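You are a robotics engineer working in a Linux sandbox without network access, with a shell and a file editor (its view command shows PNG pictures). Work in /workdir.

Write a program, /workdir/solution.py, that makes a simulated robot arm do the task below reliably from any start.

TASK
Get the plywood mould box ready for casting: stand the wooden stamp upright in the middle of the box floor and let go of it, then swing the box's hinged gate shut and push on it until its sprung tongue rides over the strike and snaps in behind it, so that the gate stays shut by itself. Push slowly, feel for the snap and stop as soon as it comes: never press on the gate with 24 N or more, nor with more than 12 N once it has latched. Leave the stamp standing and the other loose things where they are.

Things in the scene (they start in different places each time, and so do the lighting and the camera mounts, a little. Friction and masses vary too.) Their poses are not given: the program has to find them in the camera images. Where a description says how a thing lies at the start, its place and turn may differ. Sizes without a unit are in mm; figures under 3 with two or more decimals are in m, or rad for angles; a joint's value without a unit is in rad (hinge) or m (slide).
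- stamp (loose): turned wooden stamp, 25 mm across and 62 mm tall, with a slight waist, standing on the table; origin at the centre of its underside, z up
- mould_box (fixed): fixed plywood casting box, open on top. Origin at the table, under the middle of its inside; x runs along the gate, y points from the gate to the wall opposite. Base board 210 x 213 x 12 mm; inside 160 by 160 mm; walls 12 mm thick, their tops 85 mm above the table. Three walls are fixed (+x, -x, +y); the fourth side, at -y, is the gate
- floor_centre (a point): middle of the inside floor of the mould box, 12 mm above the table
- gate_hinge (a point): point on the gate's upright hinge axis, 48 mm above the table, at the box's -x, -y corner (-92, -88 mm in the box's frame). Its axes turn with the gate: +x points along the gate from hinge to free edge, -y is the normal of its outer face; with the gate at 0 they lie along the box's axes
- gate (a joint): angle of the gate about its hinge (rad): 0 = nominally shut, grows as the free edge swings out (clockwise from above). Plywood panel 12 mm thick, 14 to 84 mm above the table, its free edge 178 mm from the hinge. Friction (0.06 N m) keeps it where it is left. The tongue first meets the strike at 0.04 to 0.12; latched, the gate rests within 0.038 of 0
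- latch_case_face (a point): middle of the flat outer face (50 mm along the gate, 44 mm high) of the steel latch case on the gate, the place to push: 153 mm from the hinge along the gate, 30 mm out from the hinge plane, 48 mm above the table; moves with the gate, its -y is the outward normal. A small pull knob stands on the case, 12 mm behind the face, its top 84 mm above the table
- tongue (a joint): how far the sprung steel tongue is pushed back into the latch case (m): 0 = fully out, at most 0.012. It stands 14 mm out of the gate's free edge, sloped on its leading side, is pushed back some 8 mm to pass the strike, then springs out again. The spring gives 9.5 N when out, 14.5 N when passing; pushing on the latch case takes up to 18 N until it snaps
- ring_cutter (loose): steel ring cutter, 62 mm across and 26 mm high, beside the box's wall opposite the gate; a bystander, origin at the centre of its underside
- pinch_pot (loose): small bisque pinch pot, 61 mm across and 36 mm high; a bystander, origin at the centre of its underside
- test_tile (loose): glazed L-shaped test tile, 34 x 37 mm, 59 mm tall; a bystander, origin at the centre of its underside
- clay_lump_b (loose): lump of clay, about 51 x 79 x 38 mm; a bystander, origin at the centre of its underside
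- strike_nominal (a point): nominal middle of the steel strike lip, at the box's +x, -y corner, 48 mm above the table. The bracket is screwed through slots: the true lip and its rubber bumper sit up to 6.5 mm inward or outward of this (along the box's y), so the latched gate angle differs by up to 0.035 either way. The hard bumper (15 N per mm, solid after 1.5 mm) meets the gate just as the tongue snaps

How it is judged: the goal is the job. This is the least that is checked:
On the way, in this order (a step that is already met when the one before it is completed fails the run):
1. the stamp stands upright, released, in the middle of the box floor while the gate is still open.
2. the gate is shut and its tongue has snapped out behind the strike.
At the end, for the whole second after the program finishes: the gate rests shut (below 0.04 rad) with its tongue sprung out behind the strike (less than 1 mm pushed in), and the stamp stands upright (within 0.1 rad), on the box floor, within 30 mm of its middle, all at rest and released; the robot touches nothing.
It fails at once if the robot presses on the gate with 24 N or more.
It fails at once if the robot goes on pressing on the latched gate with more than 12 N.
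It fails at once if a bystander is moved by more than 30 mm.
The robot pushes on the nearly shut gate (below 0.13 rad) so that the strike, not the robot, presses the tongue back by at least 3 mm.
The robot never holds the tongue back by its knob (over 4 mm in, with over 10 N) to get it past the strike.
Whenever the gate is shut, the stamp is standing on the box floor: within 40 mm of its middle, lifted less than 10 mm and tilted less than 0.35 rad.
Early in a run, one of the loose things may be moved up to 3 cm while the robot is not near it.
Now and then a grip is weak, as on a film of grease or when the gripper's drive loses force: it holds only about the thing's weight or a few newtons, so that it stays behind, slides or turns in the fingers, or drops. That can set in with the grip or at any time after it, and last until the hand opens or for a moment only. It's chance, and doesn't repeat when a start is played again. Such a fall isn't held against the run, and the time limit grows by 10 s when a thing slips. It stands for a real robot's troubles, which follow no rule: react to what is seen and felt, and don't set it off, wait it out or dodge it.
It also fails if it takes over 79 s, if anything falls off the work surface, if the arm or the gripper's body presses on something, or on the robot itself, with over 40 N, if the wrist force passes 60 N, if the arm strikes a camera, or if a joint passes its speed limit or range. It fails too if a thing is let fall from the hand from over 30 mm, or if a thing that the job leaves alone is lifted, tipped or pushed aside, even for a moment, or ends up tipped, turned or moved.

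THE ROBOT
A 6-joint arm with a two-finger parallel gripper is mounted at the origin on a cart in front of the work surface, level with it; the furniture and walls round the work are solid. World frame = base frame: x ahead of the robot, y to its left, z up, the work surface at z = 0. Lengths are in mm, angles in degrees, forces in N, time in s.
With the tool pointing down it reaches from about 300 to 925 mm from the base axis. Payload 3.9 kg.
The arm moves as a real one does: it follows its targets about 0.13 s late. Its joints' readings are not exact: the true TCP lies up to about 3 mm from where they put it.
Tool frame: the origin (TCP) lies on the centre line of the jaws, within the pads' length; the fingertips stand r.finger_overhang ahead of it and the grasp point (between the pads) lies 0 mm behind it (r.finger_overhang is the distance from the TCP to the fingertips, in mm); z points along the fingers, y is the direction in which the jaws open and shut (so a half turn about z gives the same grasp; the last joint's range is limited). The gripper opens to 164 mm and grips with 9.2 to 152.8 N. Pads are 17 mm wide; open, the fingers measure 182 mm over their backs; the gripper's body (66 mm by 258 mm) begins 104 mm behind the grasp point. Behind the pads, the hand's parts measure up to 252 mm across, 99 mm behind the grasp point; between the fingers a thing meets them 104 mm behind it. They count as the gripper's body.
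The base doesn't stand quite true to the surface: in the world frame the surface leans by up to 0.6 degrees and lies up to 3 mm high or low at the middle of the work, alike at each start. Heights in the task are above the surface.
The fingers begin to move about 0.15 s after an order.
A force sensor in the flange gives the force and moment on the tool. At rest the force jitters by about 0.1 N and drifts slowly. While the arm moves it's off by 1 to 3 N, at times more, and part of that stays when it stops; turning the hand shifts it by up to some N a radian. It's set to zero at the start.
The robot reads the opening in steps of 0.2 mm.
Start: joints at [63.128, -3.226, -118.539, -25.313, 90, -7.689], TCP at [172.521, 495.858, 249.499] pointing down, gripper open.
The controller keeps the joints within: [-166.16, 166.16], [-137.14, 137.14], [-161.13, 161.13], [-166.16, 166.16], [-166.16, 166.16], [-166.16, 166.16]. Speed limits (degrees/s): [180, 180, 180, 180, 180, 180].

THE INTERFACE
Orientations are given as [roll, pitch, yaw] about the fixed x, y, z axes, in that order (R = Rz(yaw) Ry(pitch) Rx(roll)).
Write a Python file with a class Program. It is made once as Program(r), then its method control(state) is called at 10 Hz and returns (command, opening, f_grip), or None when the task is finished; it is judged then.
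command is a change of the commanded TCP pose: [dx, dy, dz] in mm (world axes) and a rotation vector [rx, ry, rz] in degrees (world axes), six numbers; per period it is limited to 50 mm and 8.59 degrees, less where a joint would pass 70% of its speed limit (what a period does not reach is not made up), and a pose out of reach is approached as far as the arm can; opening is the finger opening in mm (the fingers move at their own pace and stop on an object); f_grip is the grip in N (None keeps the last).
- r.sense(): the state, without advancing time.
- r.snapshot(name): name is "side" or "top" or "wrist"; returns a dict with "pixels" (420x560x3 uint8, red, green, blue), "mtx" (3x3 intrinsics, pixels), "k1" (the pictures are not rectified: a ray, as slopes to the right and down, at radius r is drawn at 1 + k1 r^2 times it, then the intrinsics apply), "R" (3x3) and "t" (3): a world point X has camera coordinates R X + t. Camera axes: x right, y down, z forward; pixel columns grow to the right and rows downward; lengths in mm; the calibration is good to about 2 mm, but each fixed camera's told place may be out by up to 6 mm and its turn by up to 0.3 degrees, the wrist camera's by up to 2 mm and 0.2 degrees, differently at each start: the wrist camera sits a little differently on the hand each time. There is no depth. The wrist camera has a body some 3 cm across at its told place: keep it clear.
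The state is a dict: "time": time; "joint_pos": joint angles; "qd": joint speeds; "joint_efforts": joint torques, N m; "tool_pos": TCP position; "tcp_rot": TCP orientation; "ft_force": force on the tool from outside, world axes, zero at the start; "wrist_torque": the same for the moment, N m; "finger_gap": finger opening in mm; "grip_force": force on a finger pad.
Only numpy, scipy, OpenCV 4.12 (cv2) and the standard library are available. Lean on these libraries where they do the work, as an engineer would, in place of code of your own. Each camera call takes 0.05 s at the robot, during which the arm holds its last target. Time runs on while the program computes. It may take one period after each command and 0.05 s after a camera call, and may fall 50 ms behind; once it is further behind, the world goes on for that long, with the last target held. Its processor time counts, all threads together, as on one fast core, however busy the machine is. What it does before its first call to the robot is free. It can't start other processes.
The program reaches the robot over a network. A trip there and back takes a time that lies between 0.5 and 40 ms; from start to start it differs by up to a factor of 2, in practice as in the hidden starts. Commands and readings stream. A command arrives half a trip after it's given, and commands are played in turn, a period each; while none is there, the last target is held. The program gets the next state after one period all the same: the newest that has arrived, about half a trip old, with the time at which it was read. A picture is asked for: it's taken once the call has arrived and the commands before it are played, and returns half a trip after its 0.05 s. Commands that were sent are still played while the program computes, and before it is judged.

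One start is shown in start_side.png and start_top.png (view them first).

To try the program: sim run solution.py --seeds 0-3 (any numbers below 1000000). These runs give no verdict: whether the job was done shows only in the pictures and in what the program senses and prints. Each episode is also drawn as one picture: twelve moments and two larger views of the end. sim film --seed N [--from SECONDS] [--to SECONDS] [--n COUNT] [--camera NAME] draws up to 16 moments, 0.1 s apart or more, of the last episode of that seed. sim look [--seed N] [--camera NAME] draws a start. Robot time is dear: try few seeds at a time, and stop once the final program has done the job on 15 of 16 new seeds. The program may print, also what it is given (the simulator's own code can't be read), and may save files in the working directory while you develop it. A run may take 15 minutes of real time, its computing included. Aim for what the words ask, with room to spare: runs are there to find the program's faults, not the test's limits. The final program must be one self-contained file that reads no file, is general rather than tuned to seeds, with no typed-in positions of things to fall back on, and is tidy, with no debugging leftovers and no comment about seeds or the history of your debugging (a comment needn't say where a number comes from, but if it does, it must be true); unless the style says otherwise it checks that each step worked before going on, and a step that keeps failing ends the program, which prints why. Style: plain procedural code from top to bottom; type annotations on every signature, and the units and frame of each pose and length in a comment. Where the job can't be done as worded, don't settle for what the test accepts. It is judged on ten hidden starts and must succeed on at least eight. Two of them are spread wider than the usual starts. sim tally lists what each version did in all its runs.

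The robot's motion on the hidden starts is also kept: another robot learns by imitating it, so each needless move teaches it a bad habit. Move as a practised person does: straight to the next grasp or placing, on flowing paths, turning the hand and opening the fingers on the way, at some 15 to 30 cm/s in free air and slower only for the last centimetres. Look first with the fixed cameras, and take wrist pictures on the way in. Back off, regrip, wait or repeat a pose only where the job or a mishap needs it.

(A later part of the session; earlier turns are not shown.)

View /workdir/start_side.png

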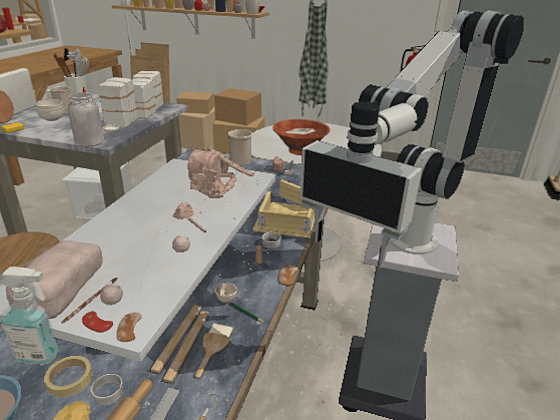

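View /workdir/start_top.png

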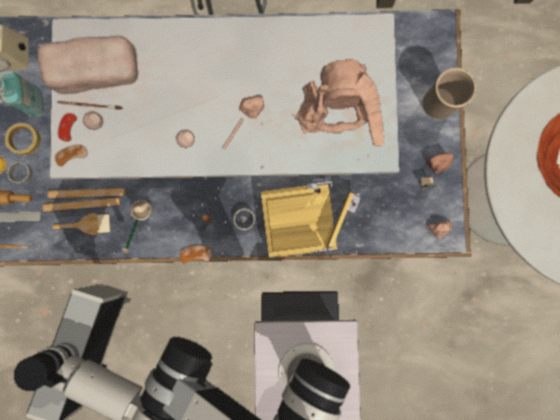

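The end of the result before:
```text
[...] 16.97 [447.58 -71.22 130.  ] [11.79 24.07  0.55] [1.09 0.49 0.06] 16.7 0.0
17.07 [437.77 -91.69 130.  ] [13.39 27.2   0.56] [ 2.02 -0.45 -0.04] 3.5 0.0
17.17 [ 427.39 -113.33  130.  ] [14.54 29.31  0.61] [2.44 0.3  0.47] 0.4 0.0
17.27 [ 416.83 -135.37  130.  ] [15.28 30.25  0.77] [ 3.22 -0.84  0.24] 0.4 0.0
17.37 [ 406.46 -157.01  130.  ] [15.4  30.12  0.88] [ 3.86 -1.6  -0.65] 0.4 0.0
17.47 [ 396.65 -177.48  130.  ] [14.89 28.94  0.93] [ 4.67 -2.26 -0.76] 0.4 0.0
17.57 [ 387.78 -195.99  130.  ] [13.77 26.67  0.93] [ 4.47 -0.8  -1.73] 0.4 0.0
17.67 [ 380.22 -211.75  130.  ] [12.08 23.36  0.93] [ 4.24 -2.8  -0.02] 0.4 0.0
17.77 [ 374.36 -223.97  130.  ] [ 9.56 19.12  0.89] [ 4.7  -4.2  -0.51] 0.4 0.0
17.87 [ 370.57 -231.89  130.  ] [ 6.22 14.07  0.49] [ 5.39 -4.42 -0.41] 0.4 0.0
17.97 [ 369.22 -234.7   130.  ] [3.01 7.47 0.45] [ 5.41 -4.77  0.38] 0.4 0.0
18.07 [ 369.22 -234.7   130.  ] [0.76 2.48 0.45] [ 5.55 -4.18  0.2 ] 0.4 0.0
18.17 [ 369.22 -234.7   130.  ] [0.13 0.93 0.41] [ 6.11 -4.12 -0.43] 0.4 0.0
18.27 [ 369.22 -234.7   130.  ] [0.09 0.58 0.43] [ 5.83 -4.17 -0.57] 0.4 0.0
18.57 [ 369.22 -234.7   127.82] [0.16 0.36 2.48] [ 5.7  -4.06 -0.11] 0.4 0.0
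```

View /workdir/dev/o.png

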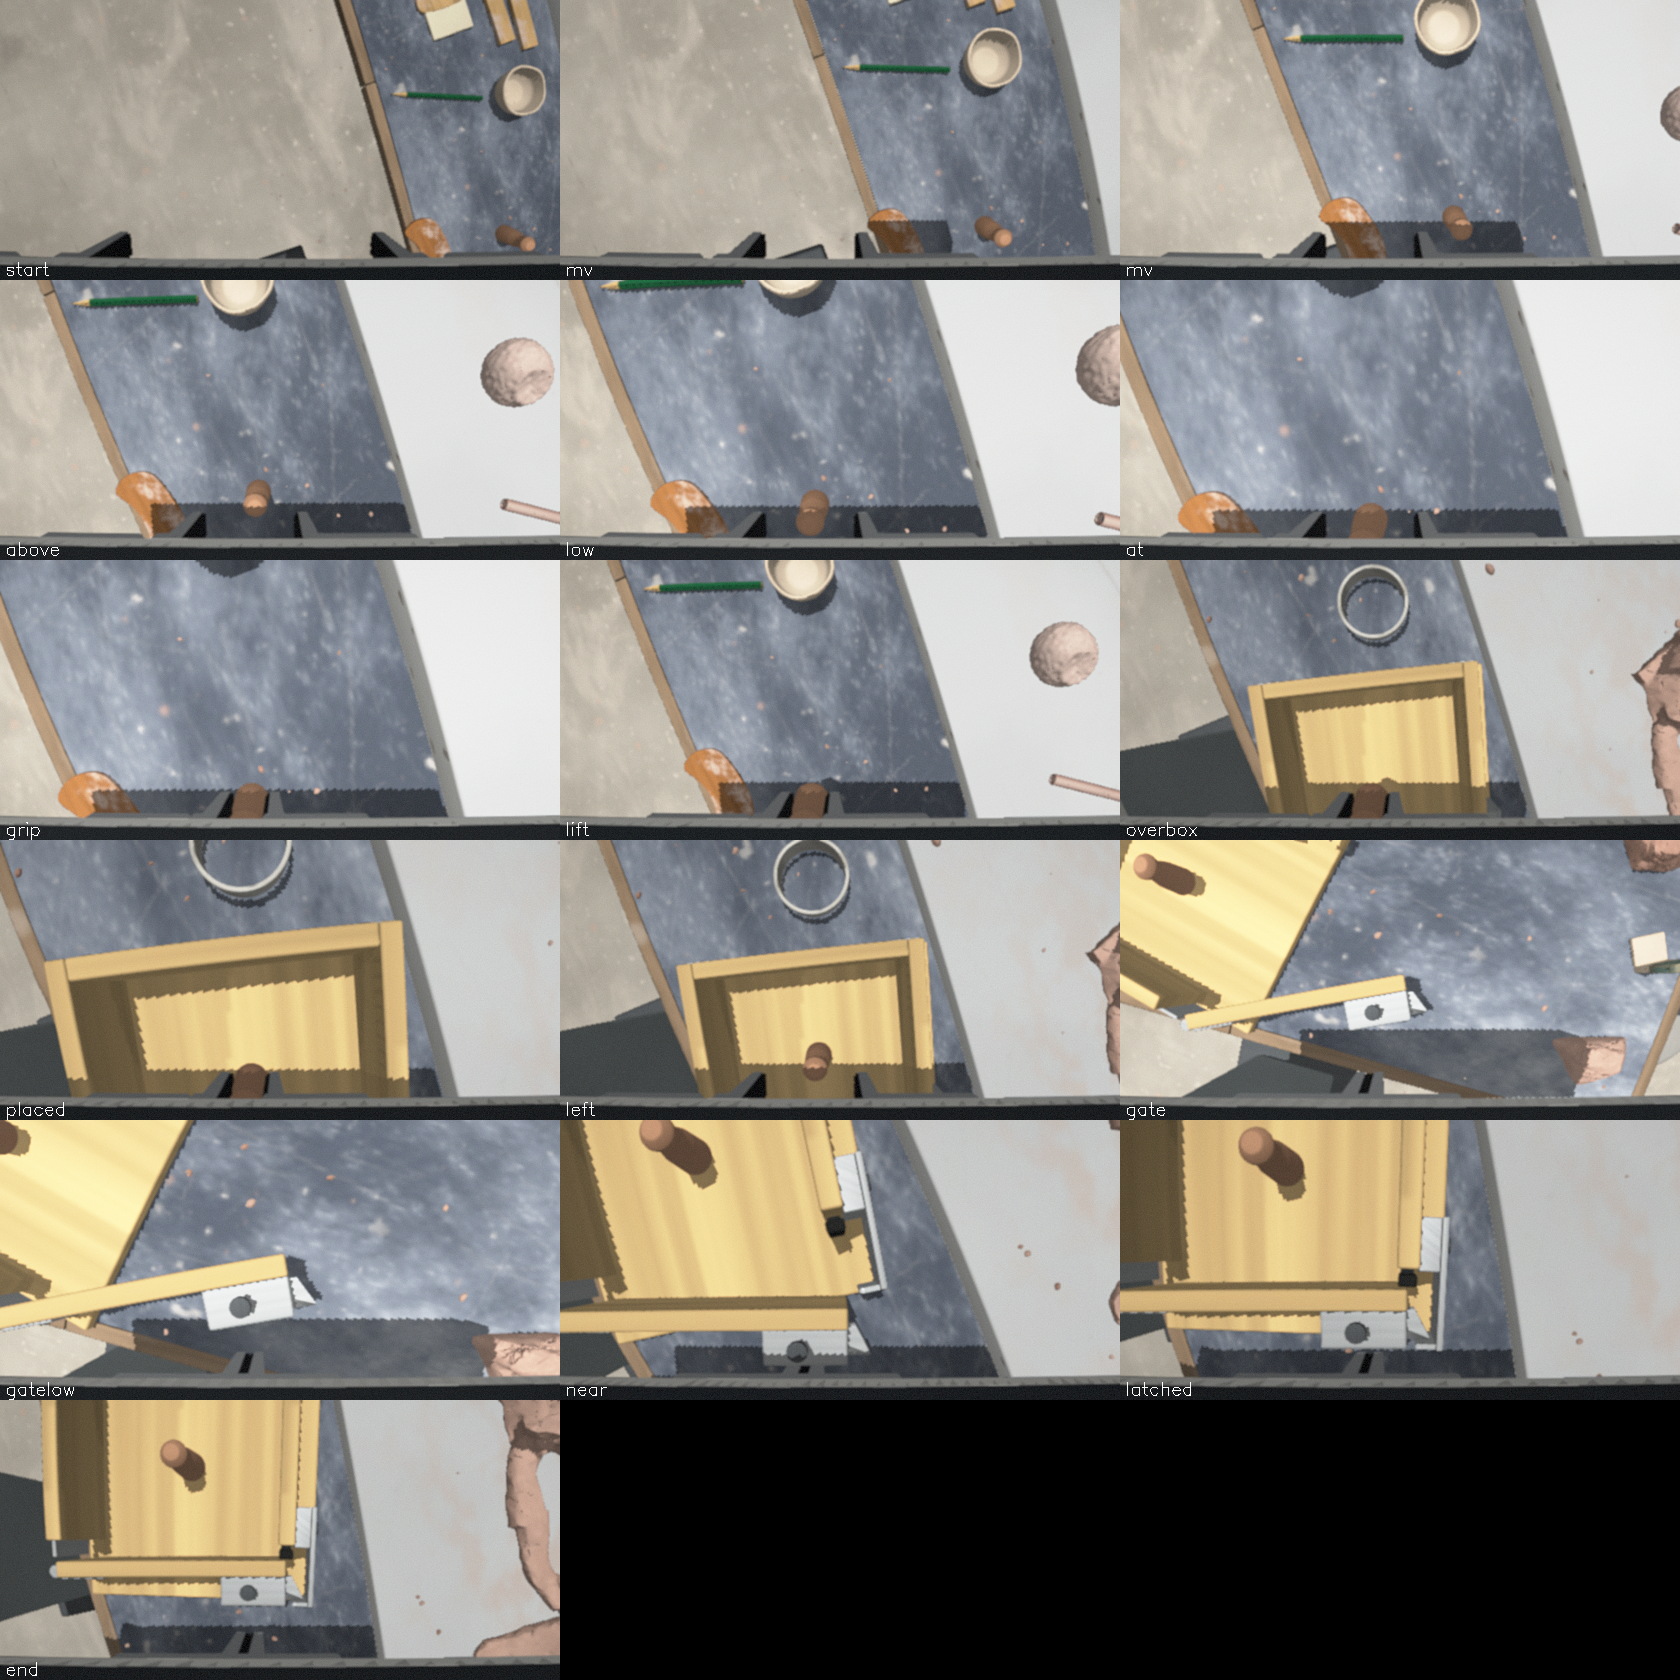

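```bash
cd /workdir; python3 -c "
import sys;sys.path.insert(0,'dev')
from lib import *
log,pics=pickle.load(open('data/ex1.pkl','rb'))
P={t:d for t,s,d in pics}
Z=lambda im,f:cv2.resize(im,None,fx=f,fy=f,interpolation=cv2.INTER_CUBIC)
a=np.hstack([Z(P['end']['wrist']['pixels'][:270,130:350],3),Z(P['gate']['wrist']['pixels'][:270,:330],3)])
b=np.hstack([Z(P['lift']['side']['pixels'][190:260,220:290],8),Z(P['start']['side']['pixels'][240:280,232:272],14),Z(P['start']['wrist']['pixels'][210:266,490:543],10)])
cv2.imwrite('dev/o.png',np.vstack([a,b])[...,::-1])
for p,st in log[-75:-10:3]: print('%.2f'%st['time'],p,st['tool_pos']-p,st['ft_force'],st['wrist_torque'],st['tcp_rot'],'%.1f %.1f'%(st['finger_gap'],st['grip_force']))
"
```

View /workdir/dev/o.png

```text
31.06 [ 498.69 -159.98   52.  ] [-0.17 -0.22  0.46] [-2.01 -1.42  0.7 ] [-0.32  0.38  0.03] [180.    -0.02  72.24] 0.4 0.7
31.36 [ 499.17 -159.18   52.  ] [-0.42 -0.72  0.44] [-4.69 -4.06  1.97] [-1.07  1.17  0.05] [-179.99    0.05   72.55] 0.4 2.5
31.66 [ 499.65 -158.39   52.  ] [-0.77 -1.28  0.39] [-7.04 -5.76  2.7 ] [-1.48  1.64 -0.  ] [-179.96    0.14   72.86] 0.4 3.7
31.96 [ 500.13 -157.59   52.  ] [-1.11 -1.96  0.38] [-8.99 -7.63  3.94] [-1.9   2.13 -0.03] [-179.94    0.24   73.17] 0.4 4.9
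32.26 [ 500.6 -156.8   52. ] [-1.36 -2.53  0.4 ] [-10.44  -8.65   4.68] [-2.14  2.43 -0.02] [-179.93    0.33   73.49] 0.4 5.5
32.56 [ 501.07 -155.99   52.  ] [-1.41 -2.61  0.4 ] [-10.56  -8.9    4.52] [-2.21  2.46 -0.02] [-179.93    0.34   73.82] 0.4 5.7
32.86 [ 501.53 -155.19   52.  ] [-1.44 -2.63  0.38] [-11.35  -9.02   4.91] [-2.26  2.54 -0.02] [-179.92    0.34   74.16] 0.4 5.8
33.16 [ 501.99 -154.38   52.  ] [-1.48 -2.74  0.34] [-11.26  -9.6    4.94] [-2.47  2.65 -0.03] [-179.91    0.35   74.49] 0.4 6.3
33.46 [ 502.44 -153.57   52.  ] [-1.53 -2.84  0.37] [-11.24  -9.35   4.91] [-2.43  2.61 -0.04] [-179.91    0.37   74.83] 0.4 6.1
33.76 [ 502.89 -152.76   52.  ] [-1.54 -2.98  0.38] [-11.88 -10.17   4.7 ] [-2.6   2.71 -0.02] [-179.91    0.39   75.16] 0.4 6.5
34.06 [ 503.33 -151.94   52.  ] [-1.64 -3.1   0.35] [-11.8  -11.15   5.04] [-2.75  2.79 -0.04] [-179.9     0.41   75.48] 0.4 6.8
34.36 [ 503.77 -151.12   52.  ] [-1.64 -3.21  0.39] [-11.78 -11.43   4.96] [-2.82  2.82 -0.04] [-179.9     0.43   75.82] 0.4 6.9
34.66 [ 504.21 -150.3    52.  ] [-1.69 -3.34  0.39] [-12.43 -11.31   5.45] [-2.84  2.83 -0.04] [-179.89    0.44   76.15] 0.4 7.0
34.96 [ 504.63 -149.48   52.  ] [-1.77 -3.49  0.37] [-12.41 -12.2    4.98] [-2.93  2.87 -0.05] [-179.88    0.46   76.48] 0.4 7.1
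35.26 [ 505.06 -148.66   52.  ] [-1.78 -3.62  0.37] [-12.95 -12.84   4.91] [-3.1   2.95 -0.04] [-179.88    0.48   76.82] 0.4 7.5
35.56 [ 505.48 -147.83   52.  ] [-1.88 -3.76  0.34] [-13.63 -13.89   5.01] [-3.31  3.05 -0.04] [-179.87    0.5    77.15] 0.4 7.9
35.86 [ 505.89 -147.     52.  ] [-1.23 -2.67  0.41] [-2.04 -0.41 -0.25] [-0.08  0.07  0.01] [-179.92    0.3    77.51] 0.4 0.0
36.16 [ 505.89 -147.     52.  ] [-0.19 -0.48  0.45] [-4.38 -5.45  1.17] [-1.47  0.87  0.02] [-179.98    0.08   77.76] 0.4 3.0
36.46 [ 505.68 -147.97   52.  ] [0.05 0.52 0.45] [-4.49 -5.48  1.09] [-1.43  0.93 -0.  ] [-179.98    0.07   77.8 ] 0.4 3.0
36.76 [ 505.25 -149.97   52.  ] [0.54 2.15 0.42] [-2.76 -1.13  0.46] [-0.36  0.44  0.01] [180.    -0.05  77.86] 0.4 0.8
37.06 [ 503.57 -157.71   52.  ] [1.24 4.51 0.47] [-0.78  0.46 -0.38] [-0.01  0.03  0.  ] [179.97  -0.15  77.81] 0.4 0.0
37.36 [ 503.35 -158.73   52.  ] [0.28 0.61 0.46] [-0.83  0.16 -0.01] [-0.02  0.03  0.01] [179.98  -0.09  77.78] 0.4 0.0
```

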